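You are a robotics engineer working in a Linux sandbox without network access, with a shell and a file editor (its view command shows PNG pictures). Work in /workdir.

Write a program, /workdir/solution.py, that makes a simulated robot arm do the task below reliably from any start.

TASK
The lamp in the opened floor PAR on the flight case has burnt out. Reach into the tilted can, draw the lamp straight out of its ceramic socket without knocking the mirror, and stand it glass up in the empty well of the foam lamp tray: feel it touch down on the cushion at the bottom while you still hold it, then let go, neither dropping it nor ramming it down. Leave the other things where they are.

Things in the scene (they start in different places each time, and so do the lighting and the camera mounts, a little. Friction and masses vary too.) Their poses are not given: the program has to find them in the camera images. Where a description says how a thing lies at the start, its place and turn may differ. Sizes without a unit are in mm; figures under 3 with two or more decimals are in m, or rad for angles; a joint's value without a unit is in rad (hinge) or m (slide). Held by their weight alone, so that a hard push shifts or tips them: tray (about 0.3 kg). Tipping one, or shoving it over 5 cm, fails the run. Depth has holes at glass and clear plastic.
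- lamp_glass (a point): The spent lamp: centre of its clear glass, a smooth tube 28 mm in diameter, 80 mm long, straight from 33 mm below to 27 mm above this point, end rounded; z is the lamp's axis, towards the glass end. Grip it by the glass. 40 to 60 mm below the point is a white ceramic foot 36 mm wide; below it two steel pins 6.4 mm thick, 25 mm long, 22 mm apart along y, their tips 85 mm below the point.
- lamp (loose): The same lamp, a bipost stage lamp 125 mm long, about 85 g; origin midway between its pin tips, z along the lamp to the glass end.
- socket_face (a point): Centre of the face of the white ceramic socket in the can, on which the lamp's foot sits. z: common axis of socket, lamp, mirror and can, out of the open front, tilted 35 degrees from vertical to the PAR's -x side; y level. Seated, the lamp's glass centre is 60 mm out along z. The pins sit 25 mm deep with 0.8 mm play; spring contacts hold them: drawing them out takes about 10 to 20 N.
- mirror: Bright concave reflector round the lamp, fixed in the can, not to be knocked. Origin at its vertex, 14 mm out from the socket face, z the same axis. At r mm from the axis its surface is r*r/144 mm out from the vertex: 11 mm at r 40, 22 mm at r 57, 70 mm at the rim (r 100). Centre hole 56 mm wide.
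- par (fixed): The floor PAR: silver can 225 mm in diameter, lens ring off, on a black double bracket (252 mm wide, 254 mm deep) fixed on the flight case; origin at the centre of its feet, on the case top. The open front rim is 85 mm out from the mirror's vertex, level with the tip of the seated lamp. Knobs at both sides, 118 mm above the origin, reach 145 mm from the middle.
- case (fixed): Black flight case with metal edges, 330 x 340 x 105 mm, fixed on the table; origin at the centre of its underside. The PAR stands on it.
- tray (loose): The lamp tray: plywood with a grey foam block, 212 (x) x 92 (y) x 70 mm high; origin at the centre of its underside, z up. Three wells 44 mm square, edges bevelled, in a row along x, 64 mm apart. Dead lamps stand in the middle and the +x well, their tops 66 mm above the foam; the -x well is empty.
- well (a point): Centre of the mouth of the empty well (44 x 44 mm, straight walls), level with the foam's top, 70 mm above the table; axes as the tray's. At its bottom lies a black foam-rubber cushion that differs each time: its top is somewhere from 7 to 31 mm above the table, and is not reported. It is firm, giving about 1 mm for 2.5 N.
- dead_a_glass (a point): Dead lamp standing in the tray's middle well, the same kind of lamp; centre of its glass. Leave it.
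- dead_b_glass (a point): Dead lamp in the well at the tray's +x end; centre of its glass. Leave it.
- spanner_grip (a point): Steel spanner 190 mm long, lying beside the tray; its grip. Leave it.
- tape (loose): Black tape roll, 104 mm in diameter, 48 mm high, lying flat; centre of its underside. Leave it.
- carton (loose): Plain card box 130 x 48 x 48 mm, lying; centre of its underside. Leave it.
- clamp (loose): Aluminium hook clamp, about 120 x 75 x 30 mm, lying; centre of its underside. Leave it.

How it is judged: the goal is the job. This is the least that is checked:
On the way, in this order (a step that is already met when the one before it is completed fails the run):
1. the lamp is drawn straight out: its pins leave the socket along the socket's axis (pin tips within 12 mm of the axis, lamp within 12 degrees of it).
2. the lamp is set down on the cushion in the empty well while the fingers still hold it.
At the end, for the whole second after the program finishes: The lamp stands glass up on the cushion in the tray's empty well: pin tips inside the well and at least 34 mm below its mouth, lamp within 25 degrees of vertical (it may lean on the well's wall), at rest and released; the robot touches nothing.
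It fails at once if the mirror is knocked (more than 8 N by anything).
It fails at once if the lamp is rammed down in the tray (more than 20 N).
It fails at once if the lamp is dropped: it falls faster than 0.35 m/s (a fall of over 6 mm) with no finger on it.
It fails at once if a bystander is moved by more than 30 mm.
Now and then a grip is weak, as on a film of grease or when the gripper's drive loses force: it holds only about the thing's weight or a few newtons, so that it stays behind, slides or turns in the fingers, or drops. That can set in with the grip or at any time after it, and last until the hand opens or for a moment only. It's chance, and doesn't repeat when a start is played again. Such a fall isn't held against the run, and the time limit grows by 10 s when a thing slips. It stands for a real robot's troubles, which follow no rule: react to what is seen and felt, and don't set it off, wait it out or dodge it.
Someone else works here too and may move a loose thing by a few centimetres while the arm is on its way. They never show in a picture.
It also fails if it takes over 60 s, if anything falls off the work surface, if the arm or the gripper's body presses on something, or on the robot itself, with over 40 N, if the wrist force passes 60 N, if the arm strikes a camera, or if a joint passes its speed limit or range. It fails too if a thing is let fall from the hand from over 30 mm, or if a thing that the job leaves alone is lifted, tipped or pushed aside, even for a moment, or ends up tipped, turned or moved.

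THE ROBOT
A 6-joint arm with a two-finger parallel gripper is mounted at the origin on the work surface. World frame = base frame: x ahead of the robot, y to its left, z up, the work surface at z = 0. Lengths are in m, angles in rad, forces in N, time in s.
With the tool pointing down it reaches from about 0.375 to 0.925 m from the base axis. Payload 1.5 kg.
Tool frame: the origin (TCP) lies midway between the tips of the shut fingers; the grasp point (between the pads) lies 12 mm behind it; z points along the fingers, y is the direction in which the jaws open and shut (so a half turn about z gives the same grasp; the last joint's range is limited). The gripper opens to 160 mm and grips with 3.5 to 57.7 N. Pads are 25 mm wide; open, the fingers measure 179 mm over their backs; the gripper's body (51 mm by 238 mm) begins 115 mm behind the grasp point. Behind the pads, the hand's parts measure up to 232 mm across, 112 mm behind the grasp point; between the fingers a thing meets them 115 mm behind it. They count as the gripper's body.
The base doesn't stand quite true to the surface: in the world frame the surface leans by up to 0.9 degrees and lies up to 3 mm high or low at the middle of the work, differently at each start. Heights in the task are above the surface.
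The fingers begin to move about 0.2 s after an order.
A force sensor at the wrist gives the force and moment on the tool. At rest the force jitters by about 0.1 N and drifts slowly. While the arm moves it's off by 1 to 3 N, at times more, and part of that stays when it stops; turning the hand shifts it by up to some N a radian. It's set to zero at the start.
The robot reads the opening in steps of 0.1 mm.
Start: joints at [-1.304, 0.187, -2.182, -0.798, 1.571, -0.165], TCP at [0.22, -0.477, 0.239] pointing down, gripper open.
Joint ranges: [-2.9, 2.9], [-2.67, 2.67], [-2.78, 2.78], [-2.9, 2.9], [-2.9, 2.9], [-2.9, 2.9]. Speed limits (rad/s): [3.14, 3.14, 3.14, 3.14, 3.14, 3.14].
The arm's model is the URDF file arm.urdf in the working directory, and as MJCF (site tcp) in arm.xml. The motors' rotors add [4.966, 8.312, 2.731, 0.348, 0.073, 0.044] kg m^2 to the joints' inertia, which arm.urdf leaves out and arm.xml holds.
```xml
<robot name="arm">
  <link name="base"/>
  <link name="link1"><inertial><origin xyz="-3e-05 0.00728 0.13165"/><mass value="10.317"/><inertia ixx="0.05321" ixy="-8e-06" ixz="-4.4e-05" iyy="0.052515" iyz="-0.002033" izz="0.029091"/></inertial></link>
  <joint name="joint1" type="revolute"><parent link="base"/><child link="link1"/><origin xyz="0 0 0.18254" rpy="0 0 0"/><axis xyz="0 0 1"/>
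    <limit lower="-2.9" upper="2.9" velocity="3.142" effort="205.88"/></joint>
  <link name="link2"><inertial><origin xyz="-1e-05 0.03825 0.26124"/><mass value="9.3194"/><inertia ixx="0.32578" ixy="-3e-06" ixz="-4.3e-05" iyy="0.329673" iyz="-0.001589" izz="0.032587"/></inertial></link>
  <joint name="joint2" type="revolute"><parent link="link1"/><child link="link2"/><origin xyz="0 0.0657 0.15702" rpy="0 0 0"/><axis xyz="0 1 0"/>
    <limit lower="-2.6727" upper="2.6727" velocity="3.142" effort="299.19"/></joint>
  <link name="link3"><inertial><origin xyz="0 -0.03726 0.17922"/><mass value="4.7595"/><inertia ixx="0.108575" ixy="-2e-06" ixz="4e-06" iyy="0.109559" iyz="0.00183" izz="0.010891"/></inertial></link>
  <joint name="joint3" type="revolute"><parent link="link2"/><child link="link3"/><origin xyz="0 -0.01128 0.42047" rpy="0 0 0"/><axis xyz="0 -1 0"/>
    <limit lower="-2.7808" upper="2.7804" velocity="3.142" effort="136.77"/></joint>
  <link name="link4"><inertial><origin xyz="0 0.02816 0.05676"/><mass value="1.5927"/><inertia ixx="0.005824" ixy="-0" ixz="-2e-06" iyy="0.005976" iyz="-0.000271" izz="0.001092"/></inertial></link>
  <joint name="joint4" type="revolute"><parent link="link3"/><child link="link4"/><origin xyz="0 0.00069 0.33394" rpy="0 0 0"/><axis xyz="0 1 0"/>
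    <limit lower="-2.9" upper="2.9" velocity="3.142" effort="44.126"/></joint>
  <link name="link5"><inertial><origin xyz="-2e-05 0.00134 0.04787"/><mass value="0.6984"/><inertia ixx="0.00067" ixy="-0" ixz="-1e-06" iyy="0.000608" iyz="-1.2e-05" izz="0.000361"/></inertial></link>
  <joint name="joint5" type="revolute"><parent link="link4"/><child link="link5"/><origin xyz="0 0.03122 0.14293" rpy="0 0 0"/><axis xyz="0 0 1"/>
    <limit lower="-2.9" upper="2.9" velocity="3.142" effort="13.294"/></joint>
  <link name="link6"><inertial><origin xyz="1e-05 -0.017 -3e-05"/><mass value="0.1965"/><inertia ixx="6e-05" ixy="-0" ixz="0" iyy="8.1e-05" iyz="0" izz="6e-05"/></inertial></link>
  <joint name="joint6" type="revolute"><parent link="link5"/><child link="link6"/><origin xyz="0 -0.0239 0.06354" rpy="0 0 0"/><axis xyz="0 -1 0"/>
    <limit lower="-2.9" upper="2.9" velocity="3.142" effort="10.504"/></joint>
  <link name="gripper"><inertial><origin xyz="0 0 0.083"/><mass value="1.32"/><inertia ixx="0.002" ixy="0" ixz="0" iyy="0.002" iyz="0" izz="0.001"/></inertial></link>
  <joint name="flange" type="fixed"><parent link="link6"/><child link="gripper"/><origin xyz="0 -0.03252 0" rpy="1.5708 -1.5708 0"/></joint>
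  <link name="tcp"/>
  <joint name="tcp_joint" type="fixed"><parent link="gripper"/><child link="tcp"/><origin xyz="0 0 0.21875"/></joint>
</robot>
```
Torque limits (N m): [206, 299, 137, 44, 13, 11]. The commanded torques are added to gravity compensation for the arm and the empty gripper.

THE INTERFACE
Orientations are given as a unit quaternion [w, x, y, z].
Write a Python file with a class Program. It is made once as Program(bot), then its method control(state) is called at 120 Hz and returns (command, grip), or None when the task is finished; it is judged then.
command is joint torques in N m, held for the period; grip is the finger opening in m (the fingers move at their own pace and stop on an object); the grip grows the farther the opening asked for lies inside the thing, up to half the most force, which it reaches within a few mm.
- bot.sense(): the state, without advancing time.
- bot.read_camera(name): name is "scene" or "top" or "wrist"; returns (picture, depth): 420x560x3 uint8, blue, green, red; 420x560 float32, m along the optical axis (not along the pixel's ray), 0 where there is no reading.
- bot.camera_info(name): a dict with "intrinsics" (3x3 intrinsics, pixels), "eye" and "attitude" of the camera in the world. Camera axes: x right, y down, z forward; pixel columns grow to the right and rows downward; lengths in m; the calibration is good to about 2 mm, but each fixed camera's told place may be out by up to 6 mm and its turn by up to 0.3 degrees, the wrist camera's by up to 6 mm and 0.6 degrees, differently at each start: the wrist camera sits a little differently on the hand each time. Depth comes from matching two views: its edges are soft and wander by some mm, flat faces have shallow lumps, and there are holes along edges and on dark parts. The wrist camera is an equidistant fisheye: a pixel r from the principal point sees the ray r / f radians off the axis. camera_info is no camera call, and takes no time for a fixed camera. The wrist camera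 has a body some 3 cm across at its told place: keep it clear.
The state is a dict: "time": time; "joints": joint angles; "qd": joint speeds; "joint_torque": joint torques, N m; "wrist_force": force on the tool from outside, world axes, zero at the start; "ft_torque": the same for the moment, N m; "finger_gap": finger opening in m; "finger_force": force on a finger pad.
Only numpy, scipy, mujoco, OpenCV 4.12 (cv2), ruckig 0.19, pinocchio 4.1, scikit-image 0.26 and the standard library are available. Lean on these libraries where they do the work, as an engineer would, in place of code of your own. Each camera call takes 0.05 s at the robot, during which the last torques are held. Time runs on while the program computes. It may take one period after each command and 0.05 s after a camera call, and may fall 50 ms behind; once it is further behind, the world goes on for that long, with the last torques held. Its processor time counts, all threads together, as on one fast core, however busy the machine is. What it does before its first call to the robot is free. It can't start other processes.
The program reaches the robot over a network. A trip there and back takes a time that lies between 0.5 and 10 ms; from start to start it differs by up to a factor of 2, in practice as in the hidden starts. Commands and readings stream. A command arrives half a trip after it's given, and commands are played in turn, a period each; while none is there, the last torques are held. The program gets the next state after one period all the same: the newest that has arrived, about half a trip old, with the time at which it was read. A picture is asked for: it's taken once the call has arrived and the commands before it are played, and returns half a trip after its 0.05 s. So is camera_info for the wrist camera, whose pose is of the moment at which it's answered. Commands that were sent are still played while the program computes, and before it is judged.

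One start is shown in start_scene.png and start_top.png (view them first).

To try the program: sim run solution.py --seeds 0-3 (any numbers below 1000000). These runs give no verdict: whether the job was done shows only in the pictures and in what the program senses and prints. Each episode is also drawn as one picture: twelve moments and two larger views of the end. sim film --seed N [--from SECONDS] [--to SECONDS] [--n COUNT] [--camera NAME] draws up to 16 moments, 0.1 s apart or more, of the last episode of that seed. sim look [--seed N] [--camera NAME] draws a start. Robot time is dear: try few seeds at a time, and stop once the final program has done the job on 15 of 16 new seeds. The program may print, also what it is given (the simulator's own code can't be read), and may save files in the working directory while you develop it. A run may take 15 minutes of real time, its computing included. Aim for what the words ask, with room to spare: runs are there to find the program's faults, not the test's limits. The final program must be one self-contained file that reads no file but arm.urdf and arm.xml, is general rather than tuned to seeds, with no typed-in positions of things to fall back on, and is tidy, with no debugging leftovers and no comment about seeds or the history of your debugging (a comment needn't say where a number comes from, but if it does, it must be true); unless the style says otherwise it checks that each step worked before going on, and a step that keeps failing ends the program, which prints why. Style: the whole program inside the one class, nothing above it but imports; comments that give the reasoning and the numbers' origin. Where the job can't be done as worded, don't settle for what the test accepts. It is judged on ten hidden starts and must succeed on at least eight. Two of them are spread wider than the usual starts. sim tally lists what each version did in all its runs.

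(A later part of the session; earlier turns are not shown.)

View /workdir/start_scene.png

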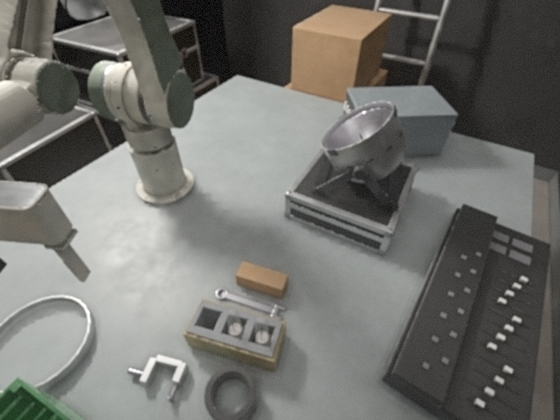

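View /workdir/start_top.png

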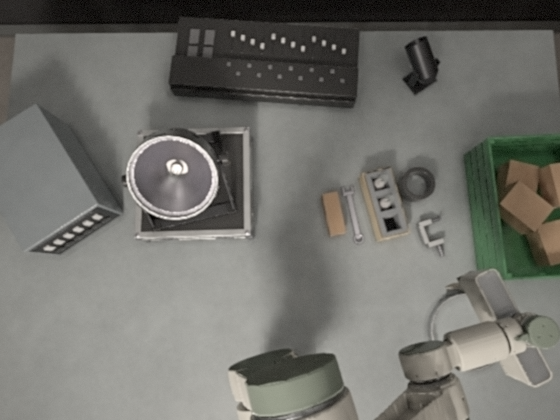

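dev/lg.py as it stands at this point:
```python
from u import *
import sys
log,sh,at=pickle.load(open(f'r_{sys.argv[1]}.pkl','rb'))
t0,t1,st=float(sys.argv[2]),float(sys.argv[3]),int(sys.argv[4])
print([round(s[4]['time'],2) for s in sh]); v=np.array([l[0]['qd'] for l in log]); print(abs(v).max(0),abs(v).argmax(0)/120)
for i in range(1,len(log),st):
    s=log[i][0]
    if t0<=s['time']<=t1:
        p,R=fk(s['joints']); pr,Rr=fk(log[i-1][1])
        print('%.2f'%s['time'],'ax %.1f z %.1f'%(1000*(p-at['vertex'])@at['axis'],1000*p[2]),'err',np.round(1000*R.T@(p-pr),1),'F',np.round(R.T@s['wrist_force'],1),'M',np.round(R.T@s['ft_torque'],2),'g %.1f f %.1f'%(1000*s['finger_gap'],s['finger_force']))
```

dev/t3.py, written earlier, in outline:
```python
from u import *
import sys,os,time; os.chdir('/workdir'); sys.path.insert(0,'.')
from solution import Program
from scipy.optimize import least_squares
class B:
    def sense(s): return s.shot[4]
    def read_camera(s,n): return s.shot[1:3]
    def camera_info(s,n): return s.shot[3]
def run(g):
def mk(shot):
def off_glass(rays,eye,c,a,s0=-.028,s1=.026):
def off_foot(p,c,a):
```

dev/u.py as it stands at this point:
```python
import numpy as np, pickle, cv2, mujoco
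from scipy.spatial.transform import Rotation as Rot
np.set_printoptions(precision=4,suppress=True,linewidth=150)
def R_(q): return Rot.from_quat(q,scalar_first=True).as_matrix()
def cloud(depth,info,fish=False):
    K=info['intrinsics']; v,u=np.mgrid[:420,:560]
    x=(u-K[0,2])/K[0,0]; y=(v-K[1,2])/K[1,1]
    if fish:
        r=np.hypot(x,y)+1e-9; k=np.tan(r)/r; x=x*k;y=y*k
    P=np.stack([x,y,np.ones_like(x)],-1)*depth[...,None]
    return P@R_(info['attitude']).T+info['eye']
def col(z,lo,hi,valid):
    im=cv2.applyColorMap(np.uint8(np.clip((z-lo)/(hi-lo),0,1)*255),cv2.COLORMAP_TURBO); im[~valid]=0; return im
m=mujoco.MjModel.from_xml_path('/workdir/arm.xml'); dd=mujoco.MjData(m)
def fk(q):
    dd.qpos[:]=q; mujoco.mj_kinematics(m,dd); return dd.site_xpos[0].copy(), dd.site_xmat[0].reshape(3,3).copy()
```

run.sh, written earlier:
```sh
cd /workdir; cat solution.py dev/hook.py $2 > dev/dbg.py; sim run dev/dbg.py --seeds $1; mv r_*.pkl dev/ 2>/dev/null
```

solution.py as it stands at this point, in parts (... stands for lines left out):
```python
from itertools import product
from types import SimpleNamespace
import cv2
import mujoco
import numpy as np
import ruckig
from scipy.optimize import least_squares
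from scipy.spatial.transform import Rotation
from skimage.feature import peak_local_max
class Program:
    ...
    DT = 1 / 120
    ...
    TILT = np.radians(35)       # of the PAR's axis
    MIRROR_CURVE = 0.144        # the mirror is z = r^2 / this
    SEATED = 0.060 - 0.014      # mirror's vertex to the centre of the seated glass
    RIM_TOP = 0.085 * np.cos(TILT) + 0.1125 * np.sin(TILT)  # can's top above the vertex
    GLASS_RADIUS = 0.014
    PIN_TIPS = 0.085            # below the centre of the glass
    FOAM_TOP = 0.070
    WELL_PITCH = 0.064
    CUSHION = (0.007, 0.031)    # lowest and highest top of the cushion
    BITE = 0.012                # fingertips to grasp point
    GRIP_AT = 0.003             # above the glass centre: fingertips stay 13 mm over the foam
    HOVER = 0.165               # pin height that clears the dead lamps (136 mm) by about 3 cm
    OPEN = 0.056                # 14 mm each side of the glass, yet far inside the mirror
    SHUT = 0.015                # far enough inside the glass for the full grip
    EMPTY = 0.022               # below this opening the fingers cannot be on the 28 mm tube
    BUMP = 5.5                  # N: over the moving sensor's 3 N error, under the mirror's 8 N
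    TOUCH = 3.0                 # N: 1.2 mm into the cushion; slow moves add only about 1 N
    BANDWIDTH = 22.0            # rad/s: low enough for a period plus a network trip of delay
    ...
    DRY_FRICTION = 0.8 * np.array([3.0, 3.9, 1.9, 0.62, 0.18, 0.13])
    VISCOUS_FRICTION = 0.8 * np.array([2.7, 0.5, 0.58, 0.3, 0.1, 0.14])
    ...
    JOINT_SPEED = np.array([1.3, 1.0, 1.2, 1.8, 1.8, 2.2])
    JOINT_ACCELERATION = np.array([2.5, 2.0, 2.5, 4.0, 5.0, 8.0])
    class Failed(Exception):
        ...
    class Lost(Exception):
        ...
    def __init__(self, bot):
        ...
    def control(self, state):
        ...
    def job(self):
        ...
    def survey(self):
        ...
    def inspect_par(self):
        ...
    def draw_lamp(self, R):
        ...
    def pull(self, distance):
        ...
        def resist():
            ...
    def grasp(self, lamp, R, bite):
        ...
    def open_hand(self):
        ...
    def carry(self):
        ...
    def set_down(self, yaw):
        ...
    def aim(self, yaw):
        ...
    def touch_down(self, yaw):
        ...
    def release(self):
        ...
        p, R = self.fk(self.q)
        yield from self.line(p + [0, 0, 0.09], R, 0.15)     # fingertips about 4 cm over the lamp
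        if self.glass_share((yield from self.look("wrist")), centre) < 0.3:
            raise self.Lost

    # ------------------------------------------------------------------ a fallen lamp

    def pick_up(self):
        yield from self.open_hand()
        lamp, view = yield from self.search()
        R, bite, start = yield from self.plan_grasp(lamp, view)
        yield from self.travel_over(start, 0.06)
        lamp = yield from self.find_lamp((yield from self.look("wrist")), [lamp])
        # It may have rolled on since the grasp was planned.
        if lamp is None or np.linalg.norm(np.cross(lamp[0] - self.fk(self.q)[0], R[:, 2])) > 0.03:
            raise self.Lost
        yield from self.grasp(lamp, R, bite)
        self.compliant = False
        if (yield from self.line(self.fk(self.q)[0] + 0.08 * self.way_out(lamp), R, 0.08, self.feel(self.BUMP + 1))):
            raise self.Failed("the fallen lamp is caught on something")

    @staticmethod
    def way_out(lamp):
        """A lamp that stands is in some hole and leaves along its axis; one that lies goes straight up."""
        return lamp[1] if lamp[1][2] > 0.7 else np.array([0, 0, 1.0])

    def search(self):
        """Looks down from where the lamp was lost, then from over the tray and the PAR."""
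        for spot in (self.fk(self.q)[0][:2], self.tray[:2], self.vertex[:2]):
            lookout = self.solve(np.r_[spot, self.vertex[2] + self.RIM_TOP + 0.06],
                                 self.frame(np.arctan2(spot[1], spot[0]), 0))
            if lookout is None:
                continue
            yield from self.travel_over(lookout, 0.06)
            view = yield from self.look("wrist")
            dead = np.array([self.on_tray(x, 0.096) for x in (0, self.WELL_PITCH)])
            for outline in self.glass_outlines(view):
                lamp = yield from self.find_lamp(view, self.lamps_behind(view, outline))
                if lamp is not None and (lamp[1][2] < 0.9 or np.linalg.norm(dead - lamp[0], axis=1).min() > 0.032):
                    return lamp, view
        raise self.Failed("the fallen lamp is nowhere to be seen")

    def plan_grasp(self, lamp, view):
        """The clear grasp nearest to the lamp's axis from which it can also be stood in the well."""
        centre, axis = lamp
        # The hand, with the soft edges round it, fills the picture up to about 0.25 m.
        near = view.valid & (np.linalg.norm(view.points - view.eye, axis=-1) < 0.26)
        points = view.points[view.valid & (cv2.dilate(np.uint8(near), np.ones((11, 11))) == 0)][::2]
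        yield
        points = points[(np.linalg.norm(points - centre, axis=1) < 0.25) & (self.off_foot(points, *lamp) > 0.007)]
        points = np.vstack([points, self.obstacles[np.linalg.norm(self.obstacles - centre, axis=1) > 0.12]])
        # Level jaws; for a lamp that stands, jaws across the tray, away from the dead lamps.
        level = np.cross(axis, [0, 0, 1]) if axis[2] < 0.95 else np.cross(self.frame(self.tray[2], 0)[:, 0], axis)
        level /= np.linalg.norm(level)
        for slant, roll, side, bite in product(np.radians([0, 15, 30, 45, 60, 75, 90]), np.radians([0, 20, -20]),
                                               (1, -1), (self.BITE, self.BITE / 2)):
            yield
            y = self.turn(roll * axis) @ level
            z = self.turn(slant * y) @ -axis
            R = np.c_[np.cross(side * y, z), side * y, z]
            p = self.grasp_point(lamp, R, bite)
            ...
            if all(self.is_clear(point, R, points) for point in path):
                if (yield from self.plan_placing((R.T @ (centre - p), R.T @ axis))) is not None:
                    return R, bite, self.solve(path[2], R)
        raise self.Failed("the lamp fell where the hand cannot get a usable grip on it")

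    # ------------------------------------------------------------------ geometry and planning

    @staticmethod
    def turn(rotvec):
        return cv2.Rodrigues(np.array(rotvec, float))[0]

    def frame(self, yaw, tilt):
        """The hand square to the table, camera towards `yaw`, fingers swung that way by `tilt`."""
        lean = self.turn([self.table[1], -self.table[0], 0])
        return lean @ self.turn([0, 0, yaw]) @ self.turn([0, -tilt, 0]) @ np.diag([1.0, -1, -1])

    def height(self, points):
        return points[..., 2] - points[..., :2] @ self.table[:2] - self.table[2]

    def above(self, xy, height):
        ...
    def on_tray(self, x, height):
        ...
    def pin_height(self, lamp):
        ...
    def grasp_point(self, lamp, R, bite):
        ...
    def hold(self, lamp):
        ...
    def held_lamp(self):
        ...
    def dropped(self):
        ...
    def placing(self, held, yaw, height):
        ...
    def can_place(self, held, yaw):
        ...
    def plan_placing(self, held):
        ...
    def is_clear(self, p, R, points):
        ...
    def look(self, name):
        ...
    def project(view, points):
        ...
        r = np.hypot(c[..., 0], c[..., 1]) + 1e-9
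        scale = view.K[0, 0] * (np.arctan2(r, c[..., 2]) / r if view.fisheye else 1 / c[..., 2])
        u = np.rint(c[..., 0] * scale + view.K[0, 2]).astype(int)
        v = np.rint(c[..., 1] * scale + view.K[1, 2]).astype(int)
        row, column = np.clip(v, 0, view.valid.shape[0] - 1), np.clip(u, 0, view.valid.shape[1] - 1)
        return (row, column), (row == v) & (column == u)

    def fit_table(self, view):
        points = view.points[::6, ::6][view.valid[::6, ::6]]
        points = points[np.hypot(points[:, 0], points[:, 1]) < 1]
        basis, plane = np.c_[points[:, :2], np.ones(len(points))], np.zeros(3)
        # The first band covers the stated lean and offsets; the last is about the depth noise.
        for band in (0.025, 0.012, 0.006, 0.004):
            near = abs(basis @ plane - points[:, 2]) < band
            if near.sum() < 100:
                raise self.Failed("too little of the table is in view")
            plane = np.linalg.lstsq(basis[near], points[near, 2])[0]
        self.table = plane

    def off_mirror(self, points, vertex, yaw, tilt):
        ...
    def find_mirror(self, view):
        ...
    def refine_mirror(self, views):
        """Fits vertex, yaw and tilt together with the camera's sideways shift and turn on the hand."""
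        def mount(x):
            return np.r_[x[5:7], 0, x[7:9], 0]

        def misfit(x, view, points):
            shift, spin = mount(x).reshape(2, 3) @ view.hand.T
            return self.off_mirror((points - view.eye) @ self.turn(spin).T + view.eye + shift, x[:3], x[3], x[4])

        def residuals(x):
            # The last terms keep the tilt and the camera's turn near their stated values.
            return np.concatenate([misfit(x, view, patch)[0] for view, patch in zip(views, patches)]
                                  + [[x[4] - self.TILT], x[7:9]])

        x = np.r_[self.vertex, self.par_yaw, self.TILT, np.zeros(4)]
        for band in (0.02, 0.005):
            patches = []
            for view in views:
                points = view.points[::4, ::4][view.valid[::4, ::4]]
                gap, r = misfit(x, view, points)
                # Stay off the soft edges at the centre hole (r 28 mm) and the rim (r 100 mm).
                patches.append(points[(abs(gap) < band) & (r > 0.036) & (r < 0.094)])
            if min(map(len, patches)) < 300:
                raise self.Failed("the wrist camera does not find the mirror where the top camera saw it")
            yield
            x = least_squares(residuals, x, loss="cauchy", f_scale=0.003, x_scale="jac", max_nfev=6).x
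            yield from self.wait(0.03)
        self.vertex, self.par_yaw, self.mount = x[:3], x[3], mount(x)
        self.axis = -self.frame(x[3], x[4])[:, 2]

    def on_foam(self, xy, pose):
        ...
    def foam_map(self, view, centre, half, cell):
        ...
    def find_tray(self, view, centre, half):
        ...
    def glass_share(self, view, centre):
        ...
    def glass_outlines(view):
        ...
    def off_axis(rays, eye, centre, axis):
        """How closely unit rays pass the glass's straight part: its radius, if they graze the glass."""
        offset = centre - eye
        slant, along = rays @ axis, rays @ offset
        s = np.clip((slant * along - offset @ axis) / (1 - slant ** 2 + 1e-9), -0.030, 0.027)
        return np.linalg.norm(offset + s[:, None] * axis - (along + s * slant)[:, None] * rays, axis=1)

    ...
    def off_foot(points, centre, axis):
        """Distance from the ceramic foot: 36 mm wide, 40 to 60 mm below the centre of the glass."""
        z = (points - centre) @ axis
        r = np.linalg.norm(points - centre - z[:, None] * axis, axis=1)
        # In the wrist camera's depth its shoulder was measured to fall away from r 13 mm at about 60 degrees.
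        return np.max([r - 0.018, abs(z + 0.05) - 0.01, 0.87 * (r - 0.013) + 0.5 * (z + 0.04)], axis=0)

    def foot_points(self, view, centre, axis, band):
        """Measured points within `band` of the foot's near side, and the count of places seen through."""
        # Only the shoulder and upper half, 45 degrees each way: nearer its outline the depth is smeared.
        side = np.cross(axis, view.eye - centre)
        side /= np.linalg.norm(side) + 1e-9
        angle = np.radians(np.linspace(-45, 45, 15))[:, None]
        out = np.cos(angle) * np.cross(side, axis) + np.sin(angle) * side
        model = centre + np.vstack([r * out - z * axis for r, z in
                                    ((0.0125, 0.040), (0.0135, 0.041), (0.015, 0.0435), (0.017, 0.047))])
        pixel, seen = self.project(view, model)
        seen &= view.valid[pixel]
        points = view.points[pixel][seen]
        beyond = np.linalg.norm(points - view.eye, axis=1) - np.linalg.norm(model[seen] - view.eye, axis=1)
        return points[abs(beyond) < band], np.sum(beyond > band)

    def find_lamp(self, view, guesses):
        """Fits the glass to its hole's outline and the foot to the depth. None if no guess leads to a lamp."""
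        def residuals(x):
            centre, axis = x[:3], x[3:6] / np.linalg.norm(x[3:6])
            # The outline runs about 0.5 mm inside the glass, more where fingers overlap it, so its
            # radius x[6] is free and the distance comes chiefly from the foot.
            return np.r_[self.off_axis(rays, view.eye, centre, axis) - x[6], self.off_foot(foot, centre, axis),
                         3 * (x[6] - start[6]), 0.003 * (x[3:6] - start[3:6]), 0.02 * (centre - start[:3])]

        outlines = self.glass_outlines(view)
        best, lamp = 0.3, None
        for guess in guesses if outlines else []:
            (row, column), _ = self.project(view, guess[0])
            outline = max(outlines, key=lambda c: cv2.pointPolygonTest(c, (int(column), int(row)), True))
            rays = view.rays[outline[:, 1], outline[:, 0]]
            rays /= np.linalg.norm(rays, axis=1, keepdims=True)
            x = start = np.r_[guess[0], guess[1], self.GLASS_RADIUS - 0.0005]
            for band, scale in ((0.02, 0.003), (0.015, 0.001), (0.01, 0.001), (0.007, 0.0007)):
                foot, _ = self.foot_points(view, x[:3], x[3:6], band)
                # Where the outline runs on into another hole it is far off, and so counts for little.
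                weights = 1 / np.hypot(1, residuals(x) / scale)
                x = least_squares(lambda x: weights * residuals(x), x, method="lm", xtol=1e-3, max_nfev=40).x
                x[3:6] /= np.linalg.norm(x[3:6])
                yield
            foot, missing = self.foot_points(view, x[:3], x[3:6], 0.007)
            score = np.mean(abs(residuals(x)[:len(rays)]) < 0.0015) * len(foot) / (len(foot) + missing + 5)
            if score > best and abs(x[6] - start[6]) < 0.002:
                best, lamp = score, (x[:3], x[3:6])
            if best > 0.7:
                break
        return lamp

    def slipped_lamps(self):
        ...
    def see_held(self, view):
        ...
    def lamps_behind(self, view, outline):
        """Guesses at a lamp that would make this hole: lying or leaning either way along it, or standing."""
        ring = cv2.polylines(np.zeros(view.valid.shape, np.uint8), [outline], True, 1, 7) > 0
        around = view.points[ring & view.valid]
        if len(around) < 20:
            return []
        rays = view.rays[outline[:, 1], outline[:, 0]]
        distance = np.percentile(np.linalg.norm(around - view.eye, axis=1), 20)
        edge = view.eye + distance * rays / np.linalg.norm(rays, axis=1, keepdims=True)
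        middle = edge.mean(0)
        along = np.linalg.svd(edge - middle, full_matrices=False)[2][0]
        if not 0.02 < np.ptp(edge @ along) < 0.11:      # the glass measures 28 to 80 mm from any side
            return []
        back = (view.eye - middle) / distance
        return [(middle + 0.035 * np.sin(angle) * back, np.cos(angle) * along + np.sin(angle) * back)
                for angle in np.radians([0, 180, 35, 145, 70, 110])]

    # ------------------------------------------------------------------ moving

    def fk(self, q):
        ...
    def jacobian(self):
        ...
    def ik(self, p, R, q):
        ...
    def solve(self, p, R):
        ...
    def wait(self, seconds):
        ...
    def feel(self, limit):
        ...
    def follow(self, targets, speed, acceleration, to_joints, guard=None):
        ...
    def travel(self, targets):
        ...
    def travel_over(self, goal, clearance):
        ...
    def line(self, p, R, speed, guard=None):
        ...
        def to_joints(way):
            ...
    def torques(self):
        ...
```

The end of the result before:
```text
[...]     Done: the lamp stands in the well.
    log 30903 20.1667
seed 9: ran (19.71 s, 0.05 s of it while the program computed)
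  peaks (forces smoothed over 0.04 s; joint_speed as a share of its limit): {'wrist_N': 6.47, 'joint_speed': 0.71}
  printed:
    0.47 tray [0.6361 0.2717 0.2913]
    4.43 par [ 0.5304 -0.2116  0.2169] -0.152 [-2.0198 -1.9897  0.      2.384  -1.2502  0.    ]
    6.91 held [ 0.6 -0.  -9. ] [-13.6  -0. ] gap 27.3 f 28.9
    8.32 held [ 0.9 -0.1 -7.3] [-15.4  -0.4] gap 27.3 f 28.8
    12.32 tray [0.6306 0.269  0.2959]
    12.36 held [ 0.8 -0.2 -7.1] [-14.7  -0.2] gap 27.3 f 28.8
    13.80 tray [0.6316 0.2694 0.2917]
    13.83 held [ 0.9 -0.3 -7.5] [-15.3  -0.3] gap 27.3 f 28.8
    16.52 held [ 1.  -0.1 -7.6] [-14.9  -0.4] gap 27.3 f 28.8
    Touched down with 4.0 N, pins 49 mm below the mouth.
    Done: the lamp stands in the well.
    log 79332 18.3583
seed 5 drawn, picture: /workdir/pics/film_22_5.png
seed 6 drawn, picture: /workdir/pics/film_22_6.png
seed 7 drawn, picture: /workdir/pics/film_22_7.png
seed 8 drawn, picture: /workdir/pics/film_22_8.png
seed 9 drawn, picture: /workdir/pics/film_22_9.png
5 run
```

```bash
cd /workdir/dev; python3 lg.py 53777 7.6 8.6 4; cat > t7.py <<'E'
from t3 import *
import solution,glob
ls=solution.least_squares
for f in sorted(glob.glob('dev/r_*.pkl')):
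    log,sh,at=pickle.load(open(f,'rb')); W=[s for s in sh if s[0]=='wrist']
    if not W: continue
    for n in (6,50):
        def L(*a,**k):
            if k.get('x_scale')=='jac': k['max_nfev']=n; t=time.time(); o=ls(*a,**k); print('   ',o.nfev,o.cost,np.degrees(o.x[4]),round(time.time()-t,3),end=''); return o
            return ls(*a,**k)
        solution.least_squares=L
        P,v=mk(sh[0]); P.fit_table(v); run(P.find_mirror(v)); V=[mk(s)[1] for s in W[:2]]
        run(P.refine_mirror(V)); print('\n',f,P.vertex+.046*P.axis,P.par_yaw,P.mount*1000)
    t=P.table; P.fit_table(mk(W[-4])[1]); print(t,P.table)
E
python3 t7.py
```

```text
[0.12, 0.47, 3.96, 5.22, 8.16, 10.79, 15.01, 16.48, 19.13, 21.22]
[1.3016 0.6166 1.0785 1.8074 0.771  2.191 ] [13.0417 10.9917 12.1    12.1    12.1     4.2917]
7.62 ax 37.1 z 252.2 err [-0.   0.1 -0.1] F [-0.7  0.4 -0.3] M [ 0.   -0.78  0.03] g 53.7 f 0.0
7.66 ax 37.1 z 252.2 err [-0.   0.1 -0.1] F [-0.7  0.3 -0.5] M [ 0.   -0.78  0.02] g 49.1 f 0.0
7.69 ax 37.1 z 252.2 err [-0.   0.1 -0.1] F [-0.8  0.2 -0.3] M [ 0.01 -0.78  0.02] g 43.4 f 0.0
7.72 ax 37.1 z 252.2 err [-0.   0.1 -0.1] F [-0.7  0.3 -0.3] M [ 0.01 -0.77  0.02] g 37.2 f 0.0
7.76 ax 37.1 z 252.2 err [-0.   0.1 -0.1] F [-0.7  0.4 -0.2] M [ 0.   -0.77  0.02] g 30.7 f 0.0
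7.79 ax 37.1 z 252.2 err [-0.   0.1 -0.1] F [-0.7  0.6 -0.6] M [-0.05 -0.79  0.02] g 27.3 f 28.9
7.83 ax 37.1 z 252.2 err [-0.   0.1 -0.1] F [-0.7  0.6 -0.4] M [-0.05 -0.79  0.02] g 27.3 f 28.9
7.86 ax 37.1 z 252.2 err [-0.   0.1 -0.1] F [-0.8  0.4 -0.4] M [-0.05 -0.8   0.02] g 27.3 f 28.8
7.89 ax 37.1 z 252.2 err [-0.   0.1 -0.1] F [-0.9  0.4 -0.7] M [-0.05 -0.79  0.02] g 27.3 f 28.9
7.92 ax 37.1 z 252.2 err [-0.   0.1 -0.1] F [-0.7  0.5 -0.2] M [-0.05 -0.79  0.02] g 27.3 f 28.8
7.96 ax 37.1 z 252.2 err [-0.1  0.2  0.1] F [-0.7  0.   1.6] M [ 0.06 -0.76  0.03] g 27.3 f 28.8
7.99 ax 37.5 z 252.4 err [-0.1  0.2  0.4] F [-1.3 -0.   2.3] M [ 0.1  -0.81  0.03] g 27.6 f 11.7
8.03 ax 38.7 z 253.6 err [0.1 0.1 0.2] F [-1.4  0.9  1.5] M [-0.08 -0.83  0.03] g 27.7 f 9.2
8.06 ax 40.0 z 255.1 err [ 0.9 -0.2 -1. ] F [-1.   1.8 -2.9] M [-0.33 -0.82  0.04] g 27.7 f 8.7
8.09 ax 39.5 z 254.6 err [ 0.7 -0.1 -0.5] F [-0.3  0.8 -1.2] M [-0.12 -0.69  0.03] g 27.7 f 8.6
8.12 ax 38.8 z 253.7 err [0.2 0.1 0.2] F [-1.   0.7  0.3] M [ 0.02 -0.72  0.03] g 27.7 f 8.6
8.16 ax 38.9 z 253.8 err [0.1 0.1 0.1] F [-1.4  0.7  0.5] M [-0.06 -0.8   0.03] g 27.7 f 8.5
8.24 ax 39.1 z 254.0 err [ 0.3  0.  -0.1] F [-1.1  1.1 -0.7] M [-0.14 -0.81  0.03] g 27.7 f 8.5
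8.28 ax 39.1 z 254.0 err [ 0.3  0.  -0.1] F [-1.1  1.  -0.4] M [-0.12 -0.79  0.02] g 27.7 f 8.5
8.31 ax 39.1 z 254.0 err [ 0.3  0.  -0.1] F [-1.   1.2 -0.4] M [-0.12 -0.79  0.02] g 27.7 f 8.5
8.34 ax 39.1 z 254.0 err [ 0.3  0.  -0.1] F [-1.2  1.1 -0.6] M [-0.13 -0.81  0.03] g 27.7 f 8.5
8.38 ax 39.1 z 254.0 err [ 0.3  0.  -0.1] F [-1.   1.  -0.4] M [-0.12 -0.8   0.02] g 27.7 f 8.5
8.41 ax 39.1 z 254.0 err [ 0.3  0.  -0.1] F [-1.3  1.  -0.5] M [-0.12 -0.8   0.03] g 27.7 f 8.5
8.44 ax 39.1 z 254.0 err [ 0.3  0.  -0.1] F [-1.   0.9 -0.5] M [-0.12 -0.8   0.02] g 27.7 f 8.5
8.47 ax 39.1 z 254.0 err [ 0.3 -0.1 -0.1] F [-1.   0.4 -0.2] M [ 0.   -0.78  0.04] g 29.1 f 0.0
8.51 ax 39.1 z 254.0 err [ 0.3 -0.1 -0.1] F [-1.1  0.5 -0.2] M [ 0.   -0.78  0.03] g 33.3 f 0.0
8.54 ax 39.1 z 254.0 err [ 0.3 -0.1 -0.1] F [-0.8  0.5 -0.1] M [ 0.   -0.79  0.02] g 38.7 f 0.0
8.57 ax 39.1 z 254.0 err [ 0.3 -0.1 -0.1] F [-1.   0.4 -0.2] M [-0.01 -0.79  0.03] g 44.8 f 0.0
    6 0.001182577016485948 34.9052549862929 0.037    6 0.0009703630577145709 34.91334882062956 0.037
 dev/r_20645.pkl [ 0.5814 -0.1875  0.253 ] -0.17056597412942792 [-0.2198  1.6088  0.      0.8922  0.7376  0.    ]
    9 0.0011825764838697456 34.90523284373245 0.114    6 0.0009703630577138953 34.913348822861536 0.021
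 dev/r_20645.pkl [ 0.5814 -0.1875  0.253 ] -0.1705659967945132 [-0.2198  1.6088  0.      0.8922  0.7376  0.    ]
[ 0.0102  0.0112 -0.0031] [0.0032 0.0081 0.0012]
    6 0.0013029227729807998 34.8909293530957 0.018    6 0.0011000127872284934 35.047841953134544 0.025
 dev/r_30903.pkl [0.5235 0.2825 0.2525] -0.058743661348417214 [ 0.4804  1.6882  0.      1.3988 -0.5551  0.    ]
    16 0.0012918962259608994 35.083954455604115 0.057    7 0.0011003677325582902 35.06859186935951 0.041
 dev/r_30903.pkl [0.5235 0.2824 0.2525] -0.05965742829927599 [ 0.4767  1.6956  0.      1.443  -0.569   0.    ]
[-0.0056 -0.0012  0.0026] [-0.0082 -0.0064  0.0027]
    6 0.002497974296864729 35.498895113972864 0.103    6 0.0010666488267498083 35.08844641313893 0.016
 dev/r_46493.pkl [ 0.6178 -0.2631  0.2454] -0.10515558526929507 [ -6.7469  -6.6862   0.     -19.5675   3.9461   0.    ]
    16 0.0013153429229033145 35.014159391482366 0.092    6 0.0010234937939266977 35.01068531100537 0.023
 dev/r_46493.pkl [ 0.6175 -0.2623  0.2458] -0.08394571949025591 [-5.6084 -1.4733  0.      0.1534 -0.2052  0.    ]
[-0.0009  0.0129  0.0027] [-0.0037 -0.0094  0.0006]
    6 0.0013044228634055796 35.24550255331973 0.029    6 0.0010784663664515257 34.904775581920816 0.021
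 dev/r_53777.pkl [0.4415 0.2839 0.2595] -0.23998801055400787 [-0.5142 -1.7321  0.      0.0087 -0.0739  0.    ]
    15 0.0011705650533695227 34.962477690190966 0.063    4 0.0010659310468509734 34.975255262424696 0.034
 dev/r_53777.pkl [0.4417 0.2839 0.2596] -0.2393828846464241 [-0.4778 -1.7656  0.     -0.2491 -0.0969  0.    ]
[-0.0096 -0.0015  0.008 ] [-0.0137  0.0043  0.0132]
    6 0.0015378301859625462 34.893655785211486 0.02    6 0.0011273146307541587 35.03481611829505 0.025
 dev/r_69628.pkl [0.5692 0.2    0.2513] -0.12941908769105082 [-2.4484  0.0511  0.      1.0027 -0.1905  0.    ]
    12 0.0012710957866761212 35.002290808152836 0.073    6 0.001146448983130141 35.0331487432831 0.026
 dev/r_69628.pkl [0.5691 0.2    0.2513] -0.1291943426830096 [-2.463   0.0492  0.      1.0411 -0.1348  0.    ]
[-0.0103 -0.0027  0.0001] [-0.0119 -0.0009  0.0052]
    6 0.007509985721188708 34.89606610285537 0.096    6 0.0008176098835802336 34.59470505969231 0.015
 dev/r_79332.pkl [ 0.505  -0.2075  0.255 ] -0.15214094027890468 [-2.0198 -1.9897  0.      2.384  -1.2502  0.    ]
    16 0.0012178712486229505 34.977232061630794 0.074    6 0.000939100936831758 34.98429203695348 0.031
 dev/r_79332.pkl [ 0.5054 -0.2075  0.2554] -0.15499928715972983 [-1.4617 -2.1742  0.      2.158  -3.7208  0.    ]
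[-0.009  -0.0059  0.002 ] [-0.0064 -0.0054  0.0035]
```

```bash
cd /workdir; python3 - <<'E'
s=open('solution.py').read()
s=s.replace('''            x = least_squares(residuals, x, loss="cauchy", f_scale=0.003, x_scale="jac", max_nfev=6).x
''','''            x = self.robust_step(residuals, x, band / 2)
''')
s=s.replace("for band in (0.02, 0.005):","for band in (0.025, 0.008, 0.005):      # from both cameras' errors down to the depth's lumps")
s=s.replace('''                weights = 1 / np.hypot(1, residuals(x) / scale)
                x = least_squares(lambda x: weights * residuals(x), x, method="lm", xtol=1e-3, max_nfev=40).x
''','''                x = self.robust_step(residuals, x, scale)
''')
s=s.replace('''    def fit_table(self, view):''','''    @staticmethod
    def robust_step(residuals, x, scale):
        """One round of reweighted least squares: residuals well over `scale` count for little."""
        weights = 1 / np.hypot(1, residuals(x) / scale)
        return least_squares(lambda y: weights * residuals(y), x, method="lm", xtol=1e-3, max_nfev=40).x

    def fit_table(self, view):''')
open('solution.py','w').write(s)
E
cat > dev/t7.py <<'E'
from t3 import *
import solution,glob
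for f in sorted(glob.glob('dev/r_*.pkl')):
    log,sh,at=pickle.load(open(f,'rb')); W=[s for s in sh if s[0]=='wrist']
    if not W: continue
    P,v=mk(sh[0]); P.fit_table(v); run(P.find_mirror(v)); V=[mk(s)[1] for s in W[:2]]
    t=time.time(); run(P.refine_mirror(V)); print(f,P.vertex+.046*P.axis,P.par_yaw,P.mount*1000,time.time()-t)
E
(cd dev; python3 t7.py)
cat > dev/inj.tpl <<'E'
P1 = Program
class Program(P1):
    t0 = None; fired = False
    def PHASE(s, *a):
        if s.t0 is None: s.t0 = s.state['time'] + DELAY
        return (yield from super().PHASE(*a))
    def control(s, st):
        r = super().control(st)
        if r is not None and s.t0 is not None and s.t0 < st['time'] < s.t0 + SPAN: return r[0], max(r[1], GAP)
        return r
    def search(s):
        r = yield from super().search(); print('%.2f found' % s.state['time'], r[0]); return r
    def plan_grasp(s, *a):
        r = yield from super().plan_grasp(*a); print('%.2f plan' % s.state['time'], r[0][:, 2], r[1:]); return r
E
cat > dev/inj.sh <<'E'
cd /workdir; sed "s/PHASE/$2/g;s/DELAY/$3/;s/SPAN/$4/;s/GAP/$5/" dev/inj.tpl > dev/inj.py; sh dev/run.sh $1 dev/inj.py
E
sh dev/inj.sh 10 carry 1.5 0.4 0.034
```

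```text
dev/r_20645.pkl [ 0.5814 -0.1875  0.253 ] -0.170621216775358 [-0.2058  1.6022  0.      0.8554  0.6725  0.    ] 0.03731822967529297
dev/r_30903.pkl [0.5235 0.2824 0.2525] -0.06015836775768806 [ 0.4741  1.6918  0.      1.4512 -0.5751  0.    ] 0.041100263595581055
dev/r_46493.pkl [ 0.6175 -0.2622  0.2458] -0.08345208416284741 [-5.6129 -1.4794  0.      0.1345 -0.2216  0.    ] 0.03372669219970703
dev/r_53777.pkl [0.4417 0.2839 0.2596] -0.23937162195670944 [-0.4712 -1.759   0.     -0.1994 -0.1155  0.    ] 0.033325910568237305
dev/r_69628.pkl [0.5691 0.2    0.2513] -0.12906227798023062 [-2.4435  0.037   0.      1.0025 -0.187   0.    ] 0.03690314292907715
dev/r_79332.pkl [ 0.5054 -0.2076  0.2554] -0.15707944051700143 [-1.7042 -2.1686  0.      2.2277 -2.7414  0.    ] 0.0389404296875
seed 10: ran (21.59 s, 0.05 s of it while the program computed)
  peaks (forces smoothed over 0.04 s; joint_speed as a share of its limit): {'wrist_N': 6.51, 'joint_speed': 0.71}
  printed:
    0.47 tray [ 0.5445 -0.2476  0.2389]
    5.43 par [0.6261 0.2377 0.2146] -0.051 [ 1.8918  4.1693  0.      0.2973 -0.499   0.    ]
    8.07 held [-0.1 -0.1 -8.9] [-0.  0.] gap 27.3 f 28.8
    9.48 held [-0.2 -0.8 -7.6] [-1.3  0. ] gap 27.3 f 28.8
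    The lamp got away; looking for it.
    14.29 found (array([ 0.3484, -0.0828,  0.0216]), array([-0.3734,  0.5912,  0.7149]))
    14.93 plan [-0.2721  0.4308 -0.8604] (0.006, array([-0.656 ,  0.4076, -2.2864, -0.6159,  1.7472,  0.3057]))
    The lamp got away; looking for it.
    19.53 found (array([ 0.3349, -0.0845,  0.0093]), array([-0.49  ,  0.7195,  0.4921]))
    Stopped: the lamp fell where the hand cannot get a usable grip on it.
    log 45905 20.2417
seed 10 drawn, picture: /workdir/pics/film_23_10.png
1 run
```

```bash
cd /workdir/dev; cat > sw.py <<'E'
from u import *
import sys
log,sh,at=pickle.load(open(f'r_{sys.argv[1]}.pkl','rb')); W=[s for s in sh if s[0]=='wrist'][int(sys.argv[2]):][:4]; print([s[4]['time'] for s in W])
cv2.imwrite('a.png',np.vstack([np.hstack([s[1] for s in W]),np.hstack([col(cloud(s[2],s[3],True)[...,2],-.01,float(sys.argv[3]),s[2]>0) for s in W])]))
E
python3 sw.py 45905 3 .1
```

View /workdir/dev/a.png

```text
[14.1917, 17.4083, 19.4417]
```

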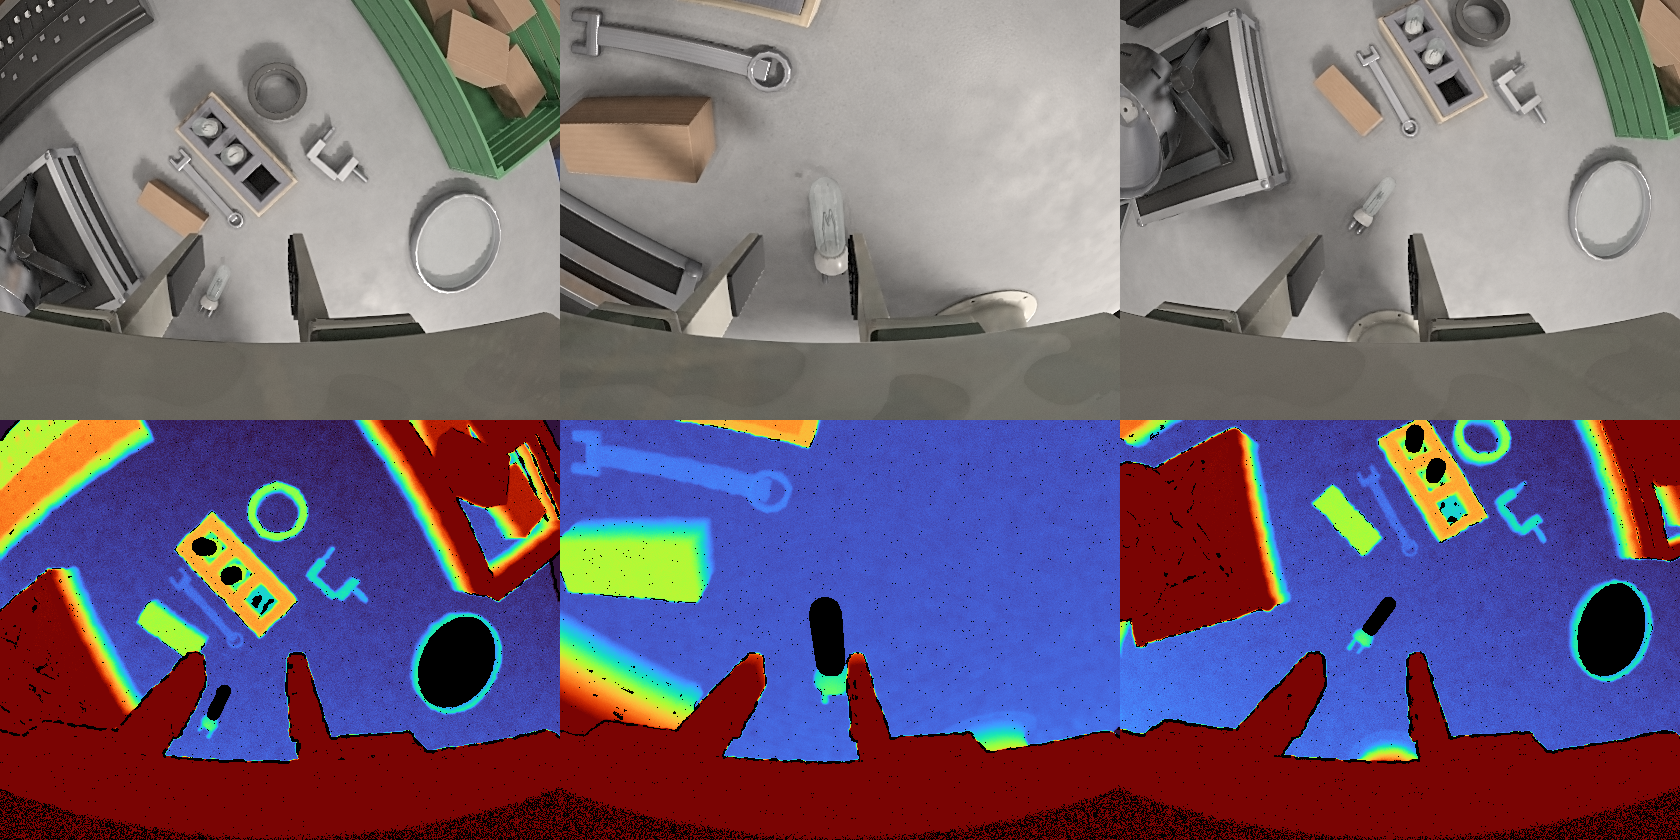

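```bash
cd /workdir; python3 - <<'E'
s=open('solution.py').read()
a=s.index("    def pick_up(self):"); b=s.index("        yield from self.grasp(lamp, R, bite)\n        self.compliant = False")
s=s[:a]+'''    def pick_up(self):
        yield from self.open_hand()
        lamp, overview = yield from self.search()
        for _ in range(3):
            R, bite, start = yield from self.plan_grasp(lamp, overview)
            yield from self.travel([start]) if abs(start - self.q).max() < 0.5 else self.travel_over(start, 0.06)
            planned, lamp = lamp, (yield from self.find_lamp((yield from self.look("wrist")), [lamp]))
            if lamp is None:
                raise self.Lost
            # Plan again if it has rolled on, or lies otherwise than it seemed to from afar.
            if np.linalg.norm(lamp[0] - planned[0]) < 0.008 and lamp[1] @ planned[1] > np.cos(np.radians(10)):
                break
        else:
            raise self.Failed("the fallen lamp does not stay where it was seen")
        # Aim no lower than was found to be clear.
        lamp[0][2] = max(lamp[0][2], planned[0][2])
'''+s[b:]
a=s.index("    def search(self):"); b=s.index("    def plan_grasp")
s=s[:a]+'''    def search(self):
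        """Looks down on where the lamp was lost, then on the tray and on the PAR."""
        for spot in (self.fk(self.q)[0][:2], self.tray[:2], self.vertex[:2]):
            # From 0.1 m short of the spot, where the fingers do not hide it, but not too near the base.
            xy = spot * max(1 - 0.1 / np.linalg.norm(spot), 0.33 / np.linalg.norm(spot))
            lookout = self.solve(np.r_[xy, self.vertex[2] + self.RIM_TOP + 0.06], self.frame(np.arctan2(xy[1], xy[0]), 0))
            if lookout is None:
                continue
            yield from self.travel_over(lookout, 0.06)
            view = yield from self.look("wrist")
            for outline in self.glass_outlines(view):
                lamp = yield from self.find_lamp(view, self.lamps_behind(view, outline), fallen=True)
                if lamp is not None:
                    return lamp, view
        raise self.Failed("the fallen lamp is nowhere to be seen")

    def could_have_fallen(self, view, centre, axis):
        """True if the foot is in the empty well, or stands proud of what is to each side of it.

        That rules out the dead lamps, and a lamp fitted the wrong way round with the table for its foot.
        """
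        foot = centre - 0.05 * axis
        if axis[2] > 0.85 and abs(self.height(foot) - 0.055) < 0.025:
            return np.linalg.norm((foot - self.on_tray(-self.WELL_PITCH, 0))[:2]) < 0.02
        side = np.cross(axis, view.eye - foot)
        flanks = foot + np.outer([-0.028, -0.025, 0.025, 0.028], side / np.linalg.norm(side))
        beyond = self.beyond(view, flanks)[1]
        return np.sum(beyond > 0.004) >= 2

'''+s[b:]
s=s.replace('''        pixel, seen = self.project(view, model)
        seen &= view.valid[pixel]
        points = view.points[pixel][seen]
        beyond = np.linalg.norm(points - view.eye, axis=1) - np.linalg.norm(model[seen] - view.eye, axis=1)
''','''        points, beyond = self.beyond(view, model)
''')
s=s.replace('''    def foot_points(self''','''    def beyond(self, view, places):
        """What the camera sees towards those places that have depth, and how far beyond each that is."""
        pixel, seen = self.project(view, places)
        seen &= view.valid[pixel]
        points = view.points[pixel][seen]
        return points, np.linalg.norm(points - view.eye, axis=1) - np.linalg.norm(places[seen] - view.eye, axis=1)

    def foot_points(self''')
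s=s.replace("def find_lamp(self, view, guesses):","def find_lamp(self, view, guesses, fallen=False):")
s=s.replace('''0.02 * (centre - start[:3])]''','''0.02 * (centre - start[:3]),
                         # From afar a slight slope does not show, so a guess that lies level stays level.
                         x[5] * (fallen and start[5] == 0)]''')
s=s.replace('''            if score > best and abs(x[6] - start[6]) < 0.002:
''','''            likely = abs(x[6] - start[6]) < 0.002 and (not fallen or self.could_have_fallen(view, x[:3], x[3:6]))
            if likely and score > best:
''')
s=s.replace('''        back = (view.eye - middle) / distance
        return [(middle + 0.035 * np.sin(angle) * back, np.cos(angle) * along + np.sin(angle) * back)
                for angle in np.radians([0, 180, 35, 145, 70, 110])]
''','''        back = (view.eye - middle) / distance
        level = np.r_[(along - back * along[2] / back[2])[:2], 0]
        level /= np.linalg.norm(level)
        return [(middle + (0.015 + 0.03 * np.sin(slope)) * back, way * np.cos(slope) * level + [0, 0, np.sin(slope)])
                for slope in np.radians([0, 40, 80]) for way in (1, -1)]
''')
s=s.replace("-0.030, 0.027)","-0.028, 0.027)")
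s=s.replace('''"""How closely unit rays pass the glass's straight part: its radius, if they graze the glass."""''','''"""How closely unit rays pass the axis of the glass, taken as a capsule: its radius, if they graze it."""''')
open('solution.py','w').write(s)
E
cd dev; python3 t5.py | head -8|cut -c1-130; cat > t8.py <<'E'
from t3 import *
log,sh,at=pickle.load(open(f'dev/r_{sys.argv[1]}.pkl','rb')); W=[s for s in sh if s[0]=='wrist'][int(sys.argv[2]):]
P,v=mk(sh[0]); P.bot.camera_info=lambda n:sh[0 if n=='top' else 1][3]; run(P.survey()); P.camera_place=np.array([.07,.018,-.199]); P.tray=at['tray']
for s in W:
    v=mk(s)[1]; print(s[4]['time'])
    for o in P.glass_outlines(v):
        l=run(P.find_lamp(v,P.lamps_behind(v,o),True))
        if l is not None:
            print(o.mean(0),l,P.height(l[0]),'free',run(P.find_lamp(v,[l])))
            n=0;g=P.plan_grasp(l,v);t=time.time()
            try:
                while 1: next(g); n+=1
            except StopIteration as e: print('   plan',e.value[0][:,2],e.value[1:],n,time.time()-t)
            except Exception as e: print(repr(e),n)
E
python3 t8.py 45905 3
```

```text
14.1917
[218.4321 281.8889] (array([ 0.3466, -0.0804,  0.019 ]), array([ 0.5596, -0.8288, -0.    ])) 0.014623644358165065 free (array([ 0.3465, -0.0803,  0.0186]), array([ 0.559 , -0.8291, -0.0099]))
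   plan [-0.3957  0.586  -0.7071] (0.006, array([-0.6872,  0.5811, -1.9965, -0.2426,  1.7742,  0.2077])) 41 0.10136103630065918
17.4083
[267.4216 216.2378] (array([ 0.3361, -0.0856,  0.0155]), array([ 0.5831, -0.8073, -0.0902])) 0.01100350379735264 free (array([ 0.3361, -0.0856,  0.0155]), array([ 0.5827, -0.8081, -0.0869]))
Failed('the lamp fell where the hand cannot get a usable grip on it') 85
19.4417
[259.1609 195.7471] (array([ 0.3369, -0.0862,  0.019 ]), array([ 0.5817, -0.8134,  0.    ])) 0.014526313464643503 free (array([ 0.3372, -0.0863,  0.0224]), array([ 0.5843, -0.8087,  0.0678]))
   plan [-0.4113  0.5752 -0.7071] (0.006, array([-0.6947,  0.5769, -2.0024, -0.2395,  1.7503,  0.1825])) 41 0.10416603088378906
Traceback (most recent call last):
  File "/workdir/dev/t5.py", line 6, in <module>
    c0=at['vertex']+.046*at['axis']; a0=at['axis']; p,R=fk(sh[4][4]['joints']); held=(R.T@(c0-p),R.T@a0)
                    ~~~~^~~~~~~~~~~
TypeError: unsupported operand type(s) for *: 'float' and 'NoneType'
```

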